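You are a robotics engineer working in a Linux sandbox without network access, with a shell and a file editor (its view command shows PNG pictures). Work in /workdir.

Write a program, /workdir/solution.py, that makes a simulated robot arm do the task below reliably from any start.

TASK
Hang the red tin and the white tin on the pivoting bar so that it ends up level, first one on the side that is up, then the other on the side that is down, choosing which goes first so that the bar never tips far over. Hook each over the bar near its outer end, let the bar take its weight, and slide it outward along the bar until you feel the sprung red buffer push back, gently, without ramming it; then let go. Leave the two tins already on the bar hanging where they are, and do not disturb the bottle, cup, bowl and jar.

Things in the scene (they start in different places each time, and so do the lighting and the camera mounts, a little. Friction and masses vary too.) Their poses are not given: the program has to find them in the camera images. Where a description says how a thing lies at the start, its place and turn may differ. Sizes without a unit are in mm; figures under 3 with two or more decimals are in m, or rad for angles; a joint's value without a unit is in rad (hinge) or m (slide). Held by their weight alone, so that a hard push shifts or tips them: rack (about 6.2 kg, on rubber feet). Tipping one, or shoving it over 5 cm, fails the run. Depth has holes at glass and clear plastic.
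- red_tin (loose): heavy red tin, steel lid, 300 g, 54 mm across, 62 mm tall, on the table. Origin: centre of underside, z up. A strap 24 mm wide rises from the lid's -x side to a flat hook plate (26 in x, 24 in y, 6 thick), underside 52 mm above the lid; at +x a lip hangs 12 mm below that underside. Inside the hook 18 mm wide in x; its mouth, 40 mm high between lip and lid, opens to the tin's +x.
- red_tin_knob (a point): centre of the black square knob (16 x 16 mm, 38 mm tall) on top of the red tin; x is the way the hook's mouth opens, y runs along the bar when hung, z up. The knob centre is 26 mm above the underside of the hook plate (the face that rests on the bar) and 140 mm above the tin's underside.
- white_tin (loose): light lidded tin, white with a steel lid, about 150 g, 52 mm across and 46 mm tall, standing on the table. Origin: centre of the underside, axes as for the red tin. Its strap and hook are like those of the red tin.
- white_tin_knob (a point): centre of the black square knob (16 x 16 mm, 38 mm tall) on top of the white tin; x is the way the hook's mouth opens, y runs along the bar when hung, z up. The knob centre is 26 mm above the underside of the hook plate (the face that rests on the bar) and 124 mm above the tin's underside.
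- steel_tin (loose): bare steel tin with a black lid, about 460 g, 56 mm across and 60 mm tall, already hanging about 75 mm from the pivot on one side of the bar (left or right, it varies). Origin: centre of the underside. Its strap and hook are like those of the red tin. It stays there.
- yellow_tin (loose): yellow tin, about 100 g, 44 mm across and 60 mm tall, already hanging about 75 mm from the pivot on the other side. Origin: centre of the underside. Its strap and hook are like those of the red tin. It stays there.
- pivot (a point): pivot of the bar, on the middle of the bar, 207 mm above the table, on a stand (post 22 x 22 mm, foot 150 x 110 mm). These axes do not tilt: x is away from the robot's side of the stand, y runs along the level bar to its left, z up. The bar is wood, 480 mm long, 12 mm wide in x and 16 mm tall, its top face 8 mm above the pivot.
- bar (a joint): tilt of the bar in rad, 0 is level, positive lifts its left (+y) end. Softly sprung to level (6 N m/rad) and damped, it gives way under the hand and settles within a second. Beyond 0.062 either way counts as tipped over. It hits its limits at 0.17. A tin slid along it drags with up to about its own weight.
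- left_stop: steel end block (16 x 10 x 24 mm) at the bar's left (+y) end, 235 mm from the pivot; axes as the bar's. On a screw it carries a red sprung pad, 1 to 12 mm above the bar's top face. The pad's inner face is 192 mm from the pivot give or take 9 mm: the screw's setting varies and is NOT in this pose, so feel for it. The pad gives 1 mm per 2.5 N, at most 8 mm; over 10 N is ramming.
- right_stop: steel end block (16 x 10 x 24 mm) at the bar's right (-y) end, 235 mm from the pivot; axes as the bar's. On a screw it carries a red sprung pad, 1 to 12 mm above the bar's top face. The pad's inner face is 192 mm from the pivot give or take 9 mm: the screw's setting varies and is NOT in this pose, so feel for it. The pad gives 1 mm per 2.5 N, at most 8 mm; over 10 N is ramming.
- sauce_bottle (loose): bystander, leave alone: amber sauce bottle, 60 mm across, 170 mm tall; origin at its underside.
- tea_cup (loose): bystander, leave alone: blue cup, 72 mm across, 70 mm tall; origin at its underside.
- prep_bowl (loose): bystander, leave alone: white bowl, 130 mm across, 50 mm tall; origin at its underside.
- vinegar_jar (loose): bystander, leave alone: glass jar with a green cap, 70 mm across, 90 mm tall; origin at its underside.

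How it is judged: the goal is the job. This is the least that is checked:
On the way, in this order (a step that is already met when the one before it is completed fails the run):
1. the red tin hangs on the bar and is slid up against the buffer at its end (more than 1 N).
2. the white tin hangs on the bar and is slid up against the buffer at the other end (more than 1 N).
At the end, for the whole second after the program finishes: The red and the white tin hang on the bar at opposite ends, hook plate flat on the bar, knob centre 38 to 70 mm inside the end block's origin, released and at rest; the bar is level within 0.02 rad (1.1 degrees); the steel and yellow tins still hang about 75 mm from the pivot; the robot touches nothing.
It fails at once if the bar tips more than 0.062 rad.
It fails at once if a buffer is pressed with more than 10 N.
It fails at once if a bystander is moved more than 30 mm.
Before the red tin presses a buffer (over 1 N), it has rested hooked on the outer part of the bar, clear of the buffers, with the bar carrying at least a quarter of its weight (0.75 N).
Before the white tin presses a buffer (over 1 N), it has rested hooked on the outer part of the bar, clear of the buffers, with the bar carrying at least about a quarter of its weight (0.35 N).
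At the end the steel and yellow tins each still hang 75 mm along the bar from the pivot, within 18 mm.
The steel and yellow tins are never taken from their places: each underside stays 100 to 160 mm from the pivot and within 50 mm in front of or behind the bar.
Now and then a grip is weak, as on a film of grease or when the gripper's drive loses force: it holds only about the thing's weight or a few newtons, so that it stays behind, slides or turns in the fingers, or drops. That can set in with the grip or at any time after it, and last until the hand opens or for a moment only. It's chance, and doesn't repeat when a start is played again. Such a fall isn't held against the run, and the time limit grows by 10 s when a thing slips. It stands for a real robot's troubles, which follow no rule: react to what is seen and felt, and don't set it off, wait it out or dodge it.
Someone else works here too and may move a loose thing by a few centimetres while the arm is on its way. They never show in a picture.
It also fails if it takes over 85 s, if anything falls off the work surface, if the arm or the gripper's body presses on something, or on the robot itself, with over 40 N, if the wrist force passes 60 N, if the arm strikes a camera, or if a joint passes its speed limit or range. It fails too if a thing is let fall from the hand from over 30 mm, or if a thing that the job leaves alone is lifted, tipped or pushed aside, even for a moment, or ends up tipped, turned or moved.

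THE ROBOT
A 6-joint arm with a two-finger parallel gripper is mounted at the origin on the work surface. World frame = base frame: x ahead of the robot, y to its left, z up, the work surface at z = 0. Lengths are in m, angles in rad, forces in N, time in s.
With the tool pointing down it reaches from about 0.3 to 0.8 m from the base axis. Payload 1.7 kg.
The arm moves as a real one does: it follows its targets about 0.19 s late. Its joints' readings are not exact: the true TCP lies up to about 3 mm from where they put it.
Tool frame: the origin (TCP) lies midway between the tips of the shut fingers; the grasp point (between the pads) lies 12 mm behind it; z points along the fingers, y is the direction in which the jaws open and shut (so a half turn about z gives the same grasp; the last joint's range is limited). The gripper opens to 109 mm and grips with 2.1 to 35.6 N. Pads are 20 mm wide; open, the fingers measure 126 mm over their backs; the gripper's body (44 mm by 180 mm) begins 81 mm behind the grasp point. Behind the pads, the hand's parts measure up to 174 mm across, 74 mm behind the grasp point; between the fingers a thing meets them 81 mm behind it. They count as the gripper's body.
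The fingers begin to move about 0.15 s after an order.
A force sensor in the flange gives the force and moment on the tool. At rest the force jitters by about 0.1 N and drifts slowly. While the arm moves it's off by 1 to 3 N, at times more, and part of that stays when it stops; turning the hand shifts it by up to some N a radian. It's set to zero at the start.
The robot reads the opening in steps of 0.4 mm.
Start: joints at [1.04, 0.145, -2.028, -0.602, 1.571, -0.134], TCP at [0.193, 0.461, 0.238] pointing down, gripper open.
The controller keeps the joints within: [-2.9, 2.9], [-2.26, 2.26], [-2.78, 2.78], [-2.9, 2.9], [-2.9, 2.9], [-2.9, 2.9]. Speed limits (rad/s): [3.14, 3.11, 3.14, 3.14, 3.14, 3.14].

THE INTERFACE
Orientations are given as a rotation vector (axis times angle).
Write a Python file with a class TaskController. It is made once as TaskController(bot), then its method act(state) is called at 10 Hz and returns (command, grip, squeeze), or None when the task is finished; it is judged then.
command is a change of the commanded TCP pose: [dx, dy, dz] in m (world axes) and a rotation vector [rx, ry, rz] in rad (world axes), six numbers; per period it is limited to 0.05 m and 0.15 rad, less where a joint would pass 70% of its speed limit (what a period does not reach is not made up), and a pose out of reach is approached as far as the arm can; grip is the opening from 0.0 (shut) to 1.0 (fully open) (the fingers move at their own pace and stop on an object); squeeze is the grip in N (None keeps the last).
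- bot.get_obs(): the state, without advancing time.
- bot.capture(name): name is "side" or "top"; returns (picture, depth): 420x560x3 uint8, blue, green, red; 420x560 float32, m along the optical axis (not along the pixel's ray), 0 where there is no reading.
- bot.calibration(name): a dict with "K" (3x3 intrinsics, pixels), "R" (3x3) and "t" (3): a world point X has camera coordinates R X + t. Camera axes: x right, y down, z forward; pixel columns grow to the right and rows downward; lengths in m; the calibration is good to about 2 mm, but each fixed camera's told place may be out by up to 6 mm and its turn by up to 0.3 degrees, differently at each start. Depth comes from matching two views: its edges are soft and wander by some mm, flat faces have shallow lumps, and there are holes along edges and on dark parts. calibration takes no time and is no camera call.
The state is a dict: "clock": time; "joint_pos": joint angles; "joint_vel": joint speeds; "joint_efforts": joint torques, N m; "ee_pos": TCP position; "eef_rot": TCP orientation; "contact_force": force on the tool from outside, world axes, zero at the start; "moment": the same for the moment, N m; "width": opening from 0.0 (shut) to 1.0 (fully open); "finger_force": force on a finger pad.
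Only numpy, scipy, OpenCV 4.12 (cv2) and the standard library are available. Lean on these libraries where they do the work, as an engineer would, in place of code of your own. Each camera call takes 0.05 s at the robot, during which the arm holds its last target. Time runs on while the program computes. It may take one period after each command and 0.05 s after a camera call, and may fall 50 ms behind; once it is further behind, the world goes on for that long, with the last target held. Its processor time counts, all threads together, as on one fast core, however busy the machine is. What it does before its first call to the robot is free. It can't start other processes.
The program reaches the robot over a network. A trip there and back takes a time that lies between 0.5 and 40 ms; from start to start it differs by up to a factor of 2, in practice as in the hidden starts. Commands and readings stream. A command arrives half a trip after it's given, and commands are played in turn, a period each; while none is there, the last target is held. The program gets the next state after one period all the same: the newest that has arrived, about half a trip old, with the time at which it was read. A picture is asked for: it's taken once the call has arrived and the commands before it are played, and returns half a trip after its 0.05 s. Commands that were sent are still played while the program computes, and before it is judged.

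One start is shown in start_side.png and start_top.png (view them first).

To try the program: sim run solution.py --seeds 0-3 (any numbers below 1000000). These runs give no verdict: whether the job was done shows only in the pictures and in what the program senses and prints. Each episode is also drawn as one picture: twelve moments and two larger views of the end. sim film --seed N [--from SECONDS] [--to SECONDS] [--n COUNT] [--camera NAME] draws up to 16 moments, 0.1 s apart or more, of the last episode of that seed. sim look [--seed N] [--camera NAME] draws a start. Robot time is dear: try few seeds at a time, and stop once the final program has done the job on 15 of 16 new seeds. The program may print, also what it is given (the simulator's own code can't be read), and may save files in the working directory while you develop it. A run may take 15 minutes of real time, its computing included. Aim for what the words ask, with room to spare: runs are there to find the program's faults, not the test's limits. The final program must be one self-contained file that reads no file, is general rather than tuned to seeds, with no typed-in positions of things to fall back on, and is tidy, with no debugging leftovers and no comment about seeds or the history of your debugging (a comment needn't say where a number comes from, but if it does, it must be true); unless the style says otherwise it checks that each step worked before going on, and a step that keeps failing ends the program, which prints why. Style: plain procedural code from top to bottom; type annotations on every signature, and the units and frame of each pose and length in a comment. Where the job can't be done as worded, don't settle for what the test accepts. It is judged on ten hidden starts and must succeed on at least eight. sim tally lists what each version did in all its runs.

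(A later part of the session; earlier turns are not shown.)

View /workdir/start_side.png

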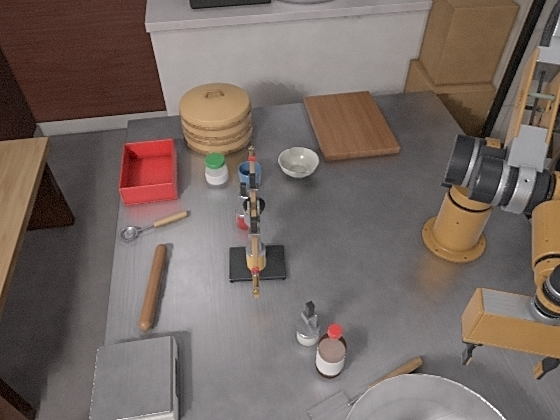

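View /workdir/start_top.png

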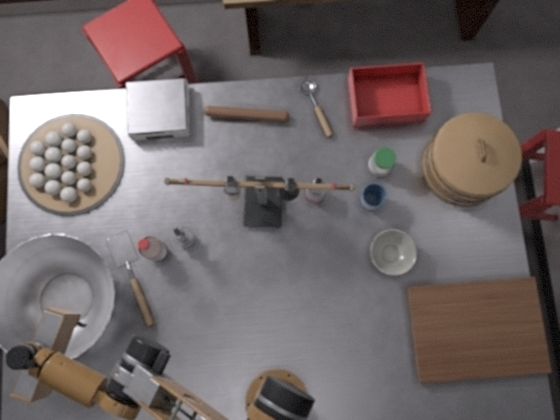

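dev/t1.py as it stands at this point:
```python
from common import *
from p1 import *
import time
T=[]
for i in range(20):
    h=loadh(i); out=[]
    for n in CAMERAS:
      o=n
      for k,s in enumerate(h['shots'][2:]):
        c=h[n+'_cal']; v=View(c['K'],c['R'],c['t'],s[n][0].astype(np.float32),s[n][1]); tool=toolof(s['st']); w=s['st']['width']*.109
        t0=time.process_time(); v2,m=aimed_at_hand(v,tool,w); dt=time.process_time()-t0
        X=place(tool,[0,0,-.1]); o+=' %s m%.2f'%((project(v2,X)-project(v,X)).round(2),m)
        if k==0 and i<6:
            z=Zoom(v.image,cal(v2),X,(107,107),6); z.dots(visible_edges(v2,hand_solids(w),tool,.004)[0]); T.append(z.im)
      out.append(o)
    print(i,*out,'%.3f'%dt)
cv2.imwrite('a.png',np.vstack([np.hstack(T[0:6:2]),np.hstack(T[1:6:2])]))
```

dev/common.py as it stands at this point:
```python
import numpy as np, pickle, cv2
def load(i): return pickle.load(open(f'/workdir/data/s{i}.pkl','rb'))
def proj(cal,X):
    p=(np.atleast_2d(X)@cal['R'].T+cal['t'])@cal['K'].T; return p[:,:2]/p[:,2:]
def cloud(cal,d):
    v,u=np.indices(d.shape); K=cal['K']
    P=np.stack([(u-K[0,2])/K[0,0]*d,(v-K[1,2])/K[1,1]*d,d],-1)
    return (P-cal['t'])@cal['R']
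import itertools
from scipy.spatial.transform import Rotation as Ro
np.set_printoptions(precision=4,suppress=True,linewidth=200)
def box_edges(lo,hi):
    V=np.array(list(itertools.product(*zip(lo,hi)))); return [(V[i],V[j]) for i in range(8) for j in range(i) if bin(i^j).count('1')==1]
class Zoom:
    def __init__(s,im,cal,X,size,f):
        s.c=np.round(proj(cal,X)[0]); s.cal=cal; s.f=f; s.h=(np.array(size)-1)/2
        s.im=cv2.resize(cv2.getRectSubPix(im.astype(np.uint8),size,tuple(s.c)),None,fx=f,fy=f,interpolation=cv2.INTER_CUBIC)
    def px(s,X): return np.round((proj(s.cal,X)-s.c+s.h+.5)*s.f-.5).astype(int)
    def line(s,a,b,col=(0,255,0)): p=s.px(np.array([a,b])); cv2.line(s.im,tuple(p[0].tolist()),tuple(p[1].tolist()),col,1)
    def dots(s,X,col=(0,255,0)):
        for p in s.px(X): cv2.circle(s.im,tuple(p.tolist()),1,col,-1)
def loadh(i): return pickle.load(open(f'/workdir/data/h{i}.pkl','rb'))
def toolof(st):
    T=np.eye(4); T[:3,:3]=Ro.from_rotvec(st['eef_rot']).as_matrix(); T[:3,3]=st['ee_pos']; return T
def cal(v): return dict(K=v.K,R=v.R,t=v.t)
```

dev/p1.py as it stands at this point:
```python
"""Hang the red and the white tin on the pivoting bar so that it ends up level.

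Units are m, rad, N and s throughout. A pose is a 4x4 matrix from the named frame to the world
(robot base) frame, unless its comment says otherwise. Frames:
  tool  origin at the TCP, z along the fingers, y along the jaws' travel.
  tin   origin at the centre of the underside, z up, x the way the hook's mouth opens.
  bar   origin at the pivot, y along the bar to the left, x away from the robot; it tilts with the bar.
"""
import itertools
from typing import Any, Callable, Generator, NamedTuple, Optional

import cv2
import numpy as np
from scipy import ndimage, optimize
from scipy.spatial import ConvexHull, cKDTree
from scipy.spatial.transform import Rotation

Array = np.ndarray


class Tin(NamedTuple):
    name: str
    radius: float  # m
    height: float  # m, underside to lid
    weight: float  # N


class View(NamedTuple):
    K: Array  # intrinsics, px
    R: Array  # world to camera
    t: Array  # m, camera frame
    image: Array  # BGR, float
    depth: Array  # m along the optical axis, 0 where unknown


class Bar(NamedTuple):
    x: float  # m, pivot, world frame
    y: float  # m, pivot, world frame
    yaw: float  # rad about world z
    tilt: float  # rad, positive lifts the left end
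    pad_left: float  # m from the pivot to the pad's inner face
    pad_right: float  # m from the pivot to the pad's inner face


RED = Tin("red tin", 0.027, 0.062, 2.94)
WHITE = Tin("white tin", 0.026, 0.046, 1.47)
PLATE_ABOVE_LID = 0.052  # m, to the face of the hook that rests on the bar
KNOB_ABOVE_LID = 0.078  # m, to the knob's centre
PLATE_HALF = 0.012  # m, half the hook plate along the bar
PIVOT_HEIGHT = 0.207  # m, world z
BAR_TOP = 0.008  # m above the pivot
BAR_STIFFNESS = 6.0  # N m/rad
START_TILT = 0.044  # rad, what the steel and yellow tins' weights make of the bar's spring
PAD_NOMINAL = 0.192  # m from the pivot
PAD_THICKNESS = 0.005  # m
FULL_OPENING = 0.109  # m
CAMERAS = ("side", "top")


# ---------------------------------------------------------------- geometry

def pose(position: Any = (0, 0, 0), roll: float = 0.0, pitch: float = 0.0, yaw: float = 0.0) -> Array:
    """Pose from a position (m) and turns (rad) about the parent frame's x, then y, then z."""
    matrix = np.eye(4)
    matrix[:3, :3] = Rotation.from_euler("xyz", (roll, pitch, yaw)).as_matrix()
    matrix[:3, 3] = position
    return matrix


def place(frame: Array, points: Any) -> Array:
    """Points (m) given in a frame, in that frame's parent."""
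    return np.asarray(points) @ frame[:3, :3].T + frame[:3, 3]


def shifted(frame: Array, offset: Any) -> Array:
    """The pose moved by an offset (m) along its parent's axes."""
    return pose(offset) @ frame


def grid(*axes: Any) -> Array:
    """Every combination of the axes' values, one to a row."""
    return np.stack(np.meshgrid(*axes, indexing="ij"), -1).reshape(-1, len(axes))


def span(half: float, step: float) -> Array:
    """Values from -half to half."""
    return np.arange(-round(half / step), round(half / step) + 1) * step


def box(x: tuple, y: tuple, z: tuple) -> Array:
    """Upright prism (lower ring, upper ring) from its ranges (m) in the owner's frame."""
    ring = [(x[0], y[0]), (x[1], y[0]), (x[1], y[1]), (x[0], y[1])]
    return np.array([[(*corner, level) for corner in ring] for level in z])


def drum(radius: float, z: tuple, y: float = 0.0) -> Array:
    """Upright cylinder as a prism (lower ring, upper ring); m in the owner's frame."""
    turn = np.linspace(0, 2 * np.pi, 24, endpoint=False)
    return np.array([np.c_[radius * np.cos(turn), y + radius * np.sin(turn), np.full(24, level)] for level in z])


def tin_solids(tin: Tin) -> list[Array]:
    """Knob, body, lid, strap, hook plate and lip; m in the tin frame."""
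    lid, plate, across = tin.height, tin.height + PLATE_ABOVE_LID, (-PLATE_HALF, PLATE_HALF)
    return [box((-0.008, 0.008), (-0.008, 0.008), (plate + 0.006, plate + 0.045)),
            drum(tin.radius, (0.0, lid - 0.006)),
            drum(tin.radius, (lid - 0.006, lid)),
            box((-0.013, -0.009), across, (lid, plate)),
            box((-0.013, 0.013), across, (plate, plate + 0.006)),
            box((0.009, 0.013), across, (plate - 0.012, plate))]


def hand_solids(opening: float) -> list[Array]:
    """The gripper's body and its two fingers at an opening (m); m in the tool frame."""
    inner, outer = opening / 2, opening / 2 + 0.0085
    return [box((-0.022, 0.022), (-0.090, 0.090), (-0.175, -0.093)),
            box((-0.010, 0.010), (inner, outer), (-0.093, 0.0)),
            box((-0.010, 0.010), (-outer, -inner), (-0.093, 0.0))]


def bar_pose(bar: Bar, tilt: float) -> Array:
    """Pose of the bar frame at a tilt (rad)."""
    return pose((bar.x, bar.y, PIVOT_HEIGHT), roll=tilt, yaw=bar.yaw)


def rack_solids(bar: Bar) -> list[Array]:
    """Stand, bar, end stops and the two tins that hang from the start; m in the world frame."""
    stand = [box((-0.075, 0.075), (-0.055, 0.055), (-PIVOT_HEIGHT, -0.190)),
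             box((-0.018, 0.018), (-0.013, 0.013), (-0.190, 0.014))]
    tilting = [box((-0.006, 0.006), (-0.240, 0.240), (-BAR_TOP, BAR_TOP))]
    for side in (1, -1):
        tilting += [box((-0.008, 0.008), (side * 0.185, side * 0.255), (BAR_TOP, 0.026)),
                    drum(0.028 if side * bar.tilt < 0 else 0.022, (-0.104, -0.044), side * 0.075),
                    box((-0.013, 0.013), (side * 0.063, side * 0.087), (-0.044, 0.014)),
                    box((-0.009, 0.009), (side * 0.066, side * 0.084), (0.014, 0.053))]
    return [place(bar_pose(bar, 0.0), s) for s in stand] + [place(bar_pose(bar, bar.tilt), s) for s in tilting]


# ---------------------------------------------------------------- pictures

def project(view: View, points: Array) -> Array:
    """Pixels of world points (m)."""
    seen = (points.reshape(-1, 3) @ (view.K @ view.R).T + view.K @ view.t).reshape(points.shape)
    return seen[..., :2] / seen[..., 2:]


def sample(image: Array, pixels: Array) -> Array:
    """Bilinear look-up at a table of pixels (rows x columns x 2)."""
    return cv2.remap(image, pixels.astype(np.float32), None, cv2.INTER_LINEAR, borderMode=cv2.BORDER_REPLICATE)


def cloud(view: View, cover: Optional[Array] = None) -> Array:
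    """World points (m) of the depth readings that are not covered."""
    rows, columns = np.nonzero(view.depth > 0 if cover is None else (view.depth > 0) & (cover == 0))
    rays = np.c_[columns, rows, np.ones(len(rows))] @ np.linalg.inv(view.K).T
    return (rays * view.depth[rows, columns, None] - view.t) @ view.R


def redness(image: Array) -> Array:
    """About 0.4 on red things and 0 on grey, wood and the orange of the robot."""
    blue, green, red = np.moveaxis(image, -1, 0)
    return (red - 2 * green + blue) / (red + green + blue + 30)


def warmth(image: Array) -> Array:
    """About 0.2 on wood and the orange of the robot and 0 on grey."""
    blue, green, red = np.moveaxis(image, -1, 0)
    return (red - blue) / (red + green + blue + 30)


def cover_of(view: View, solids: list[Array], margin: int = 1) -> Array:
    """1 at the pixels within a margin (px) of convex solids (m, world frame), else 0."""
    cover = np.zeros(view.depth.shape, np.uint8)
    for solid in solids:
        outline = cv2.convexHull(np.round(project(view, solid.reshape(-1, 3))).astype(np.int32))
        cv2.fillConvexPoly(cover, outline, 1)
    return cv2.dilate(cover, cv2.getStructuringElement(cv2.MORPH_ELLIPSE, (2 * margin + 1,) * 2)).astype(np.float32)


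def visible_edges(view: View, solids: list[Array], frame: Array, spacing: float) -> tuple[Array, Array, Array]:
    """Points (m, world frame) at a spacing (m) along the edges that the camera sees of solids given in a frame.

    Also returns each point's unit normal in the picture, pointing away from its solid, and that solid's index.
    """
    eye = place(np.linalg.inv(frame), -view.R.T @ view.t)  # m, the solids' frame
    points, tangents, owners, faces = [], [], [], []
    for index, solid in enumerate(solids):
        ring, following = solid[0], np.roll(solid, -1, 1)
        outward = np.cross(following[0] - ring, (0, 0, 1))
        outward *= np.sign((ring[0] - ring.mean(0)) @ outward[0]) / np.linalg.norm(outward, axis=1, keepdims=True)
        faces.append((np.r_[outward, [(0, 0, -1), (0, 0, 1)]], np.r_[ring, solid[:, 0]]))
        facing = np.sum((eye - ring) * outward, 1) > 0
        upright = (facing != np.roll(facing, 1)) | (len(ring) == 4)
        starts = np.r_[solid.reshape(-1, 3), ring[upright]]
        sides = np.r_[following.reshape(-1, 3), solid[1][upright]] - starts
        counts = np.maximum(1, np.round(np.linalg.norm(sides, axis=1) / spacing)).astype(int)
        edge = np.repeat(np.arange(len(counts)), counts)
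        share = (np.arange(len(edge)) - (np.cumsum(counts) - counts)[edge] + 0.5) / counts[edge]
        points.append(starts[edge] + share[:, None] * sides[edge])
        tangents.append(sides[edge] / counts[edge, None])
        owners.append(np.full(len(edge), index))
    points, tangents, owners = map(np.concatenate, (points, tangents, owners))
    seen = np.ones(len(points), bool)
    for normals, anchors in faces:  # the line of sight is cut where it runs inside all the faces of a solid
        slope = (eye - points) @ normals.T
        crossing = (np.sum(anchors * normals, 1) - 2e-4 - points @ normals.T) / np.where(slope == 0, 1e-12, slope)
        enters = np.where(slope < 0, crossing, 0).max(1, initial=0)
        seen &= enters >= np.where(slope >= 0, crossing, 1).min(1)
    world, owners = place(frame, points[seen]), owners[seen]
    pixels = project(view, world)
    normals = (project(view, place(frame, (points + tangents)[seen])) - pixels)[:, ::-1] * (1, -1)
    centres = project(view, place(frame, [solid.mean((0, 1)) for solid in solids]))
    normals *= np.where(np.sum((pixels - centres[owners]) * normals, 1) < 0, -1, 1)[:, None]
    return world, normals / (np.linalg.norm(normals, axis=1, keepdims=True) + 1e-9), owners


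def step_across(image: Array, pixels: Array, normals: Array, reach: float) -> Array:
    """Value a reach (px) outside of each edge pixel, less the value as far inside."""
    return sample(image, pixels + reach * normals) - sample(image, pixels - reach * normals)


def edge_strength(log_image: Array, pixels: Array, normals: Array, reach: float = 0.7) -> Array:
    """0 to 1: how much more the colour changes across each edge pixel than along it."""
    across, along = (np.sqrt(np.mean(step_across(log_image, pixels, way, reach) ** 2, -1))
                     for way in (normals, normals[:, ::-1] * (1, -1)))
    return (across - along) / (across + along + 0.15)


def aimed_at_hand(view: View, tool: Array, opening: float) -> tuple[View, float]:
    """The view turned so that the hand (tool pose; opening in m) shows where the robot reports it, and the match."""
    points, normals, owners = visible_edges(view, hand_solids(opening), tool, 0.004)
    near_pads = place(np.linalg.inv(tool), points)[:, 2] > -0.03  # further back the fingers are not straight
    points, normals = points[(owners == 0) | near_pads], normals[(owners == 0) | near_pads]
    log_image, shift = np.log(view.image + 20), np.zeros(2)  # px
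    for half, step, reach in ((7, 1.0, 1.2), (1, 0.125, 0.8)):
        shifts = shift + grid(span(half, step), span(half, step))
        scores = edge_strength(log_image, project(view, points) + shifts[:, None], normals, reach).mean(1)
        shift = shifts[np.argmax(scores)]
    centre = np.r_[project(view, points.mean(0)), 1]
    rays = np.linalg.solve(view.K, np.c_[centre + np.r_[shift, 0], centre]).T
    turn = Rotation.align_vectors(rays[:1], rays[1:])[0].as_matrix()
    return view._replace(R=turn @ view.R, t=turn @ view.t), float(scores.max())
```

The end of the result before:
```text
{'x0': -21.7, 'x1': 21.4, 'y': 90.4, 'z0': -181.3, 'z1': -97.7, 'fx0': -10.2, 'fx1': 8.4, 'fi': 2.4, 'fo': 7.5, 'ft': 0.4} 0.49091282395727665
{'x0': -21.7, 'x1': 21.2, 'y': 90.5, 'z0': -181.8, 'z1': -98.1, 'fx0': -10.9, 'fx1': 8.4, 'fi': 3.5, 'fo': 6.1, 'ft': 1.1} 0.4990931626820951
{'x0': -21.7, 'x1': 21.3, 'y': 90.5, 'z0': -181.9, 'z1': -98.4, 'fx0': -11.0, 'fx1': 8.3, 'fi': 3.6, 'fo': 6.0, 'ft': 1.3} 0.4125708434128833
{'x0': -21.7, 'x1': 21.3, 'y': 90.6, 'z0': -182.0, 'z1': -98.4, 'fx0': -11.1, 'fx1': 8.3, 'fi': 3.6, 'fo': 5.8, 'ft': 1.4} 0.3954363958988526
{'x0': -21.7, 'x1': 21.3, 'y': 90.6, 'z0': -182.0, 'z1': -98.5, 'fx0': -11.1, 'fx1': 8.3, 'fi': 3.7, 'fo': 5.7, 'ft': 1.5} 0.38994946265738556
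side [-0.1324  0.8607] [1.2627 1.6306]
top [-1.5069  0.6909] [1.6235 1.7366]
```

```bash
cd /workdir/dev; python3 - <<'E'
s=open('p1.py').read()
s=s.replace("box((-0.022, 0.022), (-0.090, 0.090), (-0.175, -0.093))","box((-0.0215, 0.0215), (-0.0905, 0.0905), (-0.182, -0.0985))").replace("(-0.093, 0.0))","(-0.0985, 0.001))")
open('p1.py','w').write(s)
E
OMP_NUM_THREADS=1 python3 t1.py
```

View /workdir/dev/a.png

```text
0 side [0.25 1.87] m0.40 [0.25 2.24] m0.34 [-0.12  1.99] m0.40 [1.37 1.87] m0.41 top [-0.63 -0.5 ] m0.24 [-0.5  -0.13] m0.26 [-0.25 -0.25] m0.17 [-0.5  -0.75] m0.26 0.025
1 side [0.87 0.13] m0.40 [0.75 0.75] m0.32 [0.37 0.5 ] m0.39 [ 1.   -0.13] m0.39 top [-5.01  2.63] m0.24 [-4.   2.5] m0.27 [-3.63  1.13] m0.16 [-3.25  2.88] m0.24 0.028
2 side [-1.37  2.49] m0.44 [-1.24  1.99] m0.39 [-1.37  1.87] m0.42 [-0.87  2.62] m0.40 top [-1.25 -1.38] m0.23 [-1.   -1.63] m0.20 [-1.63 -1.13] m0.17 [-1.25 -1.88] m0.23 0.022
3 side [-0.12  1.12] m0.42 [-0.25  0.37] m0.39 [-0.5   0.12] m0.40 [-0.    2.12] m0.40 top [1.   0.25] m0.31 [ 0.75 -0.12] m0.24 [ 0.88 -0.63] m0.19 [-0.   -0.13] m0.22 0.023
4 side [0.37 0.87] m0.40 [0.13 1.49] m0.36 [-0.37  1.  ] m0.38 [2.12 1.  ] m0.38 top [-1.  2.] m0.29 [-1.38  2.5 ] m0.19 [-1.75  1.88] m0.19 [-0.5   1.75] m0.24 0.023
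5 side [-0.13 -0.37] m0.39 top [-0.    0.63] m0.23 0.023
6 side [1.62 1.  ] m0.34 top [-0.25  1.13] m0.33 0.022
7 side [-0.12  0.5 ] m0.36 top [-0.25  1.25] m0.20 0.017
8 side [ 1.62 -2.74] m0.40 top [0.75 0.38] m0.32 0.019
9 side [0.13 4.36] m0.37 top [-2.13 -2.13] m0.24 0.023
10 side [-0.12  2.74] m0.40 top [-1.63  1.5 ] m0.24 0.019
11 side [-2.49 -0.75] m0.41 top [-0.88  3.5 ] m0.30 0.017
12 side [-0.25 -0.  ] m0.37 top [-2.13  1.25] m0.26 0.017
13 side [ 1.74 -0.62] m0.40 top [-2.38 -2.  ] m0.17 0.018
14 side [-2.12 -0.  ] m0.39 top [-3.38  0.75] m0.25 0.020
15 side [1.25 1.  ] m0.38 top [-1.25  0.25] m0.23 0.023
16 side [-1. -1.] m0.43 top [1.63 3.13] m0.28 0.026
17 side [ 1.87 -1.49] m0.40 top [-2.    3.88] m0.23 0.025
18 side [1.25 2.87] m0.40 top [-1.38 -0.  ] m0.23 0.022
19 side [-2.37  0.12] m0.40 top [-3.88 -1.  ] m0.25 0.022
```

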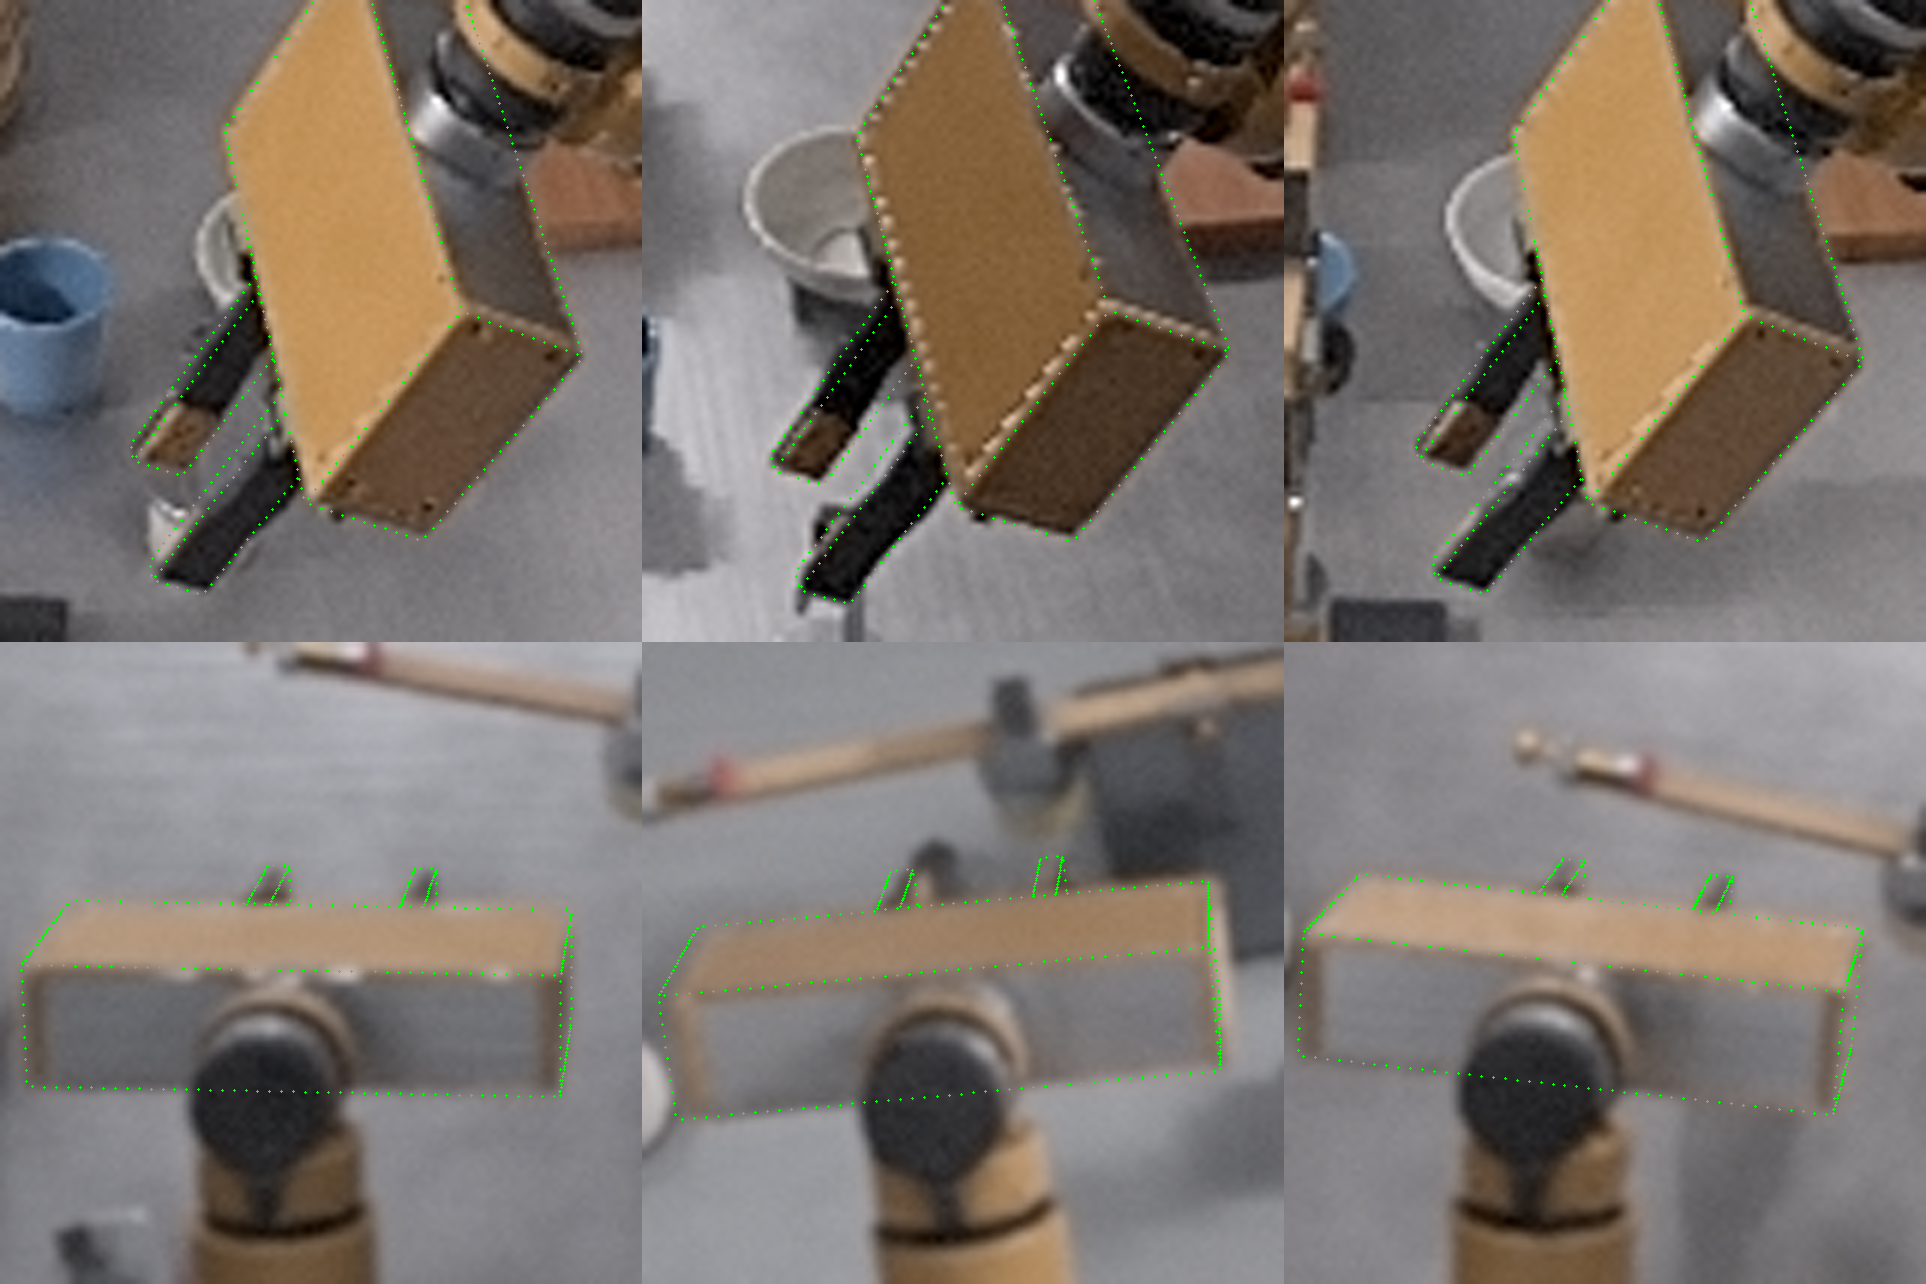

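```bash
cd /workdir/dev; python3 - <<'E'
s=open('p1.py').read()
a=s.index("    log_image, shift = np.log"); b=s.index("    centre = np.r_[project")
s=s[:a]+'''    pixels, on_body = project(view, points), owners[(owners == 0) | near_pads] == 0
    body = cover_of(view, [place(tool, hand_solids(opening)[0])], 0)
    outline = on_body & (sample(body, (pixels + 2 * normals)[None])[0] < 0.5)
    log_image, orange, shift = np.log(view.image + 20), warmth(view.image), np.zeros(2)  # shift in px
    for half, step, reach in ((7, 1.0, 1.2), (1, 0.125, 0.8)):
        shifts = shift + grid(span(half, step), span(half, step))
        moved = pixels + shifts[:, None]
        scores = np.mean(edge_strength(log_image, moved, normals, reach)
                         - 0.5 * outline * np.tanh(step_across(orange, moved, normals, reach) / 0.15), 1)
        shift = shifts[np.argmax(scores)]
'''+s[b:]
open('p1.py','w').write(s)
E
cat > p2.py <<'E'
from p1 import *
# ---------------------------------------------------------------- finding the bar

def rough_bar(top: View) -> Optional[Bar]:
    """The long thin ridge at the bar's height in the top camera's depth, good to about 15 mm."""
    points = cloud(top)
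    points = points[(abs(points[:, 2] - PIVOT_HEIGHT) < 0.03) & (np.hypot(*points[:, :2].T) < 1.0)][:, :2]
    cells = np.round((points + 1.0) / 0.01).astype(int)
    occupied = np.zeros((201, 201), bool)
    occupied[tuple(cells.T)] = True
    labels = ndimage.label(ndimage.binary_dilation(occupied, iterations=2))[0][tuple(cells.T)]
    best, best_error = None, 0.12
    for label in np.nonzero(np.bincount(labels) > 100)[0]:
        ridge = points[labels == label]
        line = cv2.fitLine((ridge * 1000).astype(np.float32), cv2.DIST_HUBER, 0, 0.01, 0.01).ravel()
        along, anchor = line[:2] * np.sign(line[1]), line[2:] / 1000
        stations, offsets = (ridge - anchor) @ along, (ridge - anchor) @ (along[1], -along[0])
        ends = stations[abs(offsets) < 0.012]
        if len(ends) and (error := abs(np.ptp(ends) - 0.5) + 3 * np.median(abs(offsets))) < best_error:
            middle = anchor + along * (ends.min() + ends.max()) / 2
            best, best_error = Bar(*middle, np.arctan2(-along[0], along[1]), 0.0, PAD_NOMINAL, PAD_NOMINAL), error
    return best


def pad_centre(bar: Bar, side: int) -> Array:
    """World position (m) of the middle of the pad on a side (+1 left, -1 right)."""
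    station = (bar.pad_left if side > 0 else bar.pad_right) + PAD_THICKNESS / 2
    return place(bar_pose(bar, bar.tilt), (0, side * station, BAR_TOP + 0.0065))


def red_spots(view: View) -> Array:
    """Picture of how much redder a pad-sized spot is than its surroundings."""
    red = np.clip(redness(view.image), 0, 0.4)
    return cv2.GaussianBlur(red - cv2.morphologyEx(red, cv2.MORPH_OPEN, np.ones((9, 9), np.uint8)), (0, 0), 1.2)


def find_pads(views: list[View], rough: Bar) -> Optional[Bar]:
    """The bar as given by its two red pads, each triangulated from both cameras."""
    spots, pads = [red_spots(view) for view in views], []
    for side in (1, -1):
        centre = pad_centre(rough, side)
        for half, step in ((0.021, 0.0015), (0.002, 0.00025)):
            trials = centre + grid(span(half / 1.5, step), span(half * 1.5, step), span(half, step))
            scores = np.prod([sample(spot, project(view, trials[:, None]))[:, 0] for view, spot in zip(views, spots)], 0)
            centre = trials[np.argmax(scores)]
        if scores.max() < 0.001:
            return None
        pads.append(centre)
    middle, across = np.mean(pads, 0), pads[0] - pads[1]
    reach = (np.linalg.norm(across) - PAD_THICKNESS) / 2
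    print('   pads',np.round(pads,4).tolist(),scores.max())
    return Bar(*middle[:2], np.arctan2(-across[0], across[1]), np.arctan2(across[2], np.hypot(*across[:2])), reach, reach)
E
cat >> common.py <<'E'
def scene(i):
    import p1
    h=loadh(i); V=[]
    for n in p1.CAMERAS:
        c=h[n+'_cal']; s=h['shots'][2]; v=p1.View(c['K'],c['R'],c['t'],s[n][0].astype(np.float32),s[n][1])
        v,_=p1.aimed_at_hand(v,toolof(s['st']),s['st']['width']*.109)
        F=[s[n] for s in h['shots'][:2]]+load(i)[n][:1]
        D=np.array([f[1] for f in F]); 
        V.append(v._replace(image=np.mean([f[0] for f in F],0).astype(np.float32),depth=(D.sum(0)/np.maximum(1,(D>0).sum(0))).astype(np.float32)))
    return V
E
cat > t3.py <<'E'
from common import *
from p2 import *
import time
T=[]
for i in range(20):
    V=scene(i); t0=time.process_time(); r=rough_bar(V[1]); b=find_pads(V,r); print(i,np.array(r),np.array(b),'%.2f'%(time.process_time()-t0))
    if i<8:
      t=[]
      for v in V:
        z=Zoom(v.image,cal(v),[b.x,b.y,.19],(51,221) if v is V[0] else (221,51),4)
        z.dots(visible_edges(v,[place(np.linalg.inv(bar_pose(b,0)),s) for s in rack_solids(b)],bar_pose(b,0),.008)[0]); z.dots(np.array([pad_centre(b,1),pad_centre(b,-1)]),(255,255,0)); t.append(z.im if v is V[0] else np.rot90(z.im))
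      T.append(np.hstack(t))
cv2.imwrite('a.png',np.vstack([np.hstack(T[:4]),np.hstack(T[4:])]))
E
OMP_NUM_THREADS=1 python3 t1.py | head -6; OMP_NUM_THREADS=1 python3 t3.py
```

View /workdir/dev/a.png

```text
0 side [-0.12  2.24] m0.43 [0.25 2.11] m0.37 [-0.12  1.99] m0.41 [1.5  1.87] m0.45 top [-0.63 -0.5 ] m0.30 [-0.5  -0.13] m0.29 [-0.25 -0.25] m0.21 [-0.63 -0.88] m0.28 0.025
1 side [0.87 0.13] m0.43 [0.75 0.75] m0.35 [0.37 0.5 ] m0.43 [ 1.   -0.13] m0.44 top [-2.13  2.25] m0.28 [-4.   2.5] m0.34 [-3.63  1.13] m0.20 [-3.26  2.75] m0.25 0.035
2 side [-1.24  2.37] m0.46 [-1.24  1.99] m0.42 [-1.37  1.87] m0.44 [-0.87  2.62] m0.46 top [-1.25 -1.38] m0.27 [-1.   -1.63] m0.24 [-0.88 -1.5 ] m0.19 [-1.38 -1.88] m0.25 0.032
3 side [-0.12  1.25] m0.45 [-0.25  0.37] m0.43 [-0.5   0.12] m0.42 [0.12 2.12] m0.41 top [1.   0.25] m0.36 [ 0.88 -0.12] m0.29 [ 0.88 -0.63] m0.23 [-0.   -0.13] m0.23 0.026
4 side [0.37 0.87] m0.42 [0.13 1.37] m0.38 [-0.12  0.75] m0.40 [2.12 1.  ] m0.44 top [-1.  2.] m0.34 [-1.38  2.5 ] m0.24 [-1.75  1.88] m0.22 [-0.5   1.75] m0.25 0.046
5 side [-0.25 -0.25] m0.42 top [-0.    0.63] m0.29 0.035
   pads [[0.6199, 0.0872, 0.2315], [0.5672, -0.304, 0.2127]] 0.012269994
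0 [ 0.597  -0.1146 -0.1443  0.      0.192   0.192 ] [ 0.5936 -0.1084 -0.1339  0.0475  0.1951  0.1951] 0.06
   pads [[0.5798, 0.1995, 0.2292], [0.6235, -0.1892, 0.2155]] 0.017881082
1 [0.6042 0.0022 0.1189 0.     0.192  0.192 ] [0.6017 0.0052 0.1118 0.0351 0.1932 0.1932] 0.06
   pads [[0.5695, 0.0984, 0.2312], [0.5258, -0.295, 0.213]] 0.010334786
2 [ 0.5496 -0.1032 -0.1202  0.      0.192   0.192 ] [ 0.5476 -0.0983 -0.1104  0.0461  0.1956  0.1956] 0.05
   pads [[0.5585, 0.2638, 0.232], [0.5679, -0.1399, 0.2167]] 0.0074863518
3 [0.5654 0.0639 0.0191 0.     0.192  0.192 ] [0.5632 0.062  0.0233 0.0377 0.1995 0.1995] 0.05
   pads [[0.6073, 0.3047, 0.2298], [0.5625, -0.0884, 0.2108]] 0.0075721242
4 [ 0.5905  0.1227 -0.1367  0.      0.192   0.192 ] [ 0.5849  0.1081 -0.1134  0.048   0.1956  0.1956] 0.05
   pads [[0.6513, 0.1164, 0.214], [0.6298, -0.2783, 0.226]] 0.008558287
5 [ 0.6445 -0.0808 -0.0555  0.      0.192   0.192 ] [ 0.6405 -0.081  -0.0546 -0.0304  0.1952  0.1952] 0.05
   pads [[0.6281, 0.1662, 0.2127], [0.6156, -0.2332, 0.2322]] 0.0079664355
6 [ 0.625  -0.0342 -0.0213  0.      0.192   0.192 ] [ 0.6219 -0.0335 -0.0314 -0.0488  0.1975  0.1975] 0.05
   pads [[0.6883, 0.138, 0.2298], [0.6627, -0.2423, 0.2135]] 0.011479206
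7 [ 0.6793 -0.0519 -0.0799  0.      0.192   0.192 ] [ 0.6755 -0.0521 -0.0671  0.0426  0.1882  0.1882] 0.04
   pads [[0.5961, 0.2415, 0.2145], [0.6264, -0.1545, 0.2252]] 0.007229186
8 [0.6127 0.0508 0.0883 0.     0.192  0.192 ] [ 0.6112  0.0435  0.0764 -0.0271  0.1961  0.1961] 0.05
   pads [[0.6244, 0.2353, 0.2107], [0.6572, -0.1644, 0.2258]] 0.0061806003
9 [0.6415 0.0417 0.082  0.     0.192  0.192 ] [ 0.6408  0.0354  0.082  -0.0374  0.1982  0.1982] 0.04
   pads [[0.6587, 0.222, 0.2315], [0.6177, -0.173, 0.2132]] 0.006294089
10 [ 0.6422  0.0302 -0.108   0.      0.192   0.192 ] [ 0.6382  0.0245 -0.1033  0.0459  0.1963  0.1963] 0.04
   pads [[0.5259, 0.1179, 0.2137], [0.4731, -0.2767, 0.2285]] 0.0050282916
11 [ 0.4992 -0.0884 -0.122   0.      0.192   0.192 ] [ 0.4995 -0.0794 -0.1331 -0.037   0.1967  0.1967] 0.04
   pads [[0.6214, 0.1822, 0.2312], [0.589, -0.2065, 0.214]] 0.0055535785
12 [ 0.6091 -0.0019 -0.0968  0.      0.192   0.192 ] [ 0.6052 -0.0122 -0.083   0.0442  0.1927  0.1927] 0.05
   pads [[0.6431, 0.201, 0.2152], [0.6701, -0.1885, 0.228]] 0.006561643
13 [0.6594 0.0071 0.0602 0.     0.192  0.192 ] [ 0.6566  0.0063  0.069  -0.0326  0.1928  0.1928] 0.04
   pads [[0.6128, 0.2016, 0.2127], [0.653, -0.1859, 0.2255]] 0.012690049
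14 [0.6358 0.0082 0.1093 0.     0.192  0.192 ] [ 0.6329  0.0078  0.1033 -0.0327  0.1924  0.1924] 0.05
   pads [[0.558, 0.2653, 0.2142], [0.5111, -0.1205, 0.2258]] 0.009861009
15 [ 0.5368  0.0817 -0.1237  0.      0.192   0.192 ] [ 0.5346  0.0724 -0.1212 -0.0296  0.1919  0.1919] 0.05
   pads [[0.5949, 0.2352, 0.2342], [0.5824, -0.1671, 0.2125]] 0.011773328
16 [ 0.593   0.0352 -0.0471  0.      0.192   0.192 ] [ 0.5887  0.0341 -0.0312  0.054   0.1991  0.1991] 0.05
   pads [[0.6156, 0.1664, 0.212], [0.6042, -0.2176, 0.2255]] 0.008399577
17 [ 0.6098 -0.0238 -0.0363  0.      0.192   0.192 ] [ 0.6099 -0.0256 -0.0296 -0.0351  0.1897  0.1897] 0.05
   pads [[0.6856, 0.1567, 0.2127], [0.6387, -0.2416, 0.231]] 0.004056205
18 [ 0.6656 -0.0428 -0.1137  0.      0.192   0.192 ] [ 0.6622 -0.0424 -0.1171 -0.0455  0.1982  0.1982] 0.05
   pads [[0.5476, 0.2726, 0.2115], [0.4981, -0.1175, 0.2282]] 0.008838311
19 [ 0.524   0.0739 -0.1048  0.      0.192   0.192 ] [ 0.5229  0.0775 -0.1261 -0.0426  0.1943  0.1943] 0.05
```

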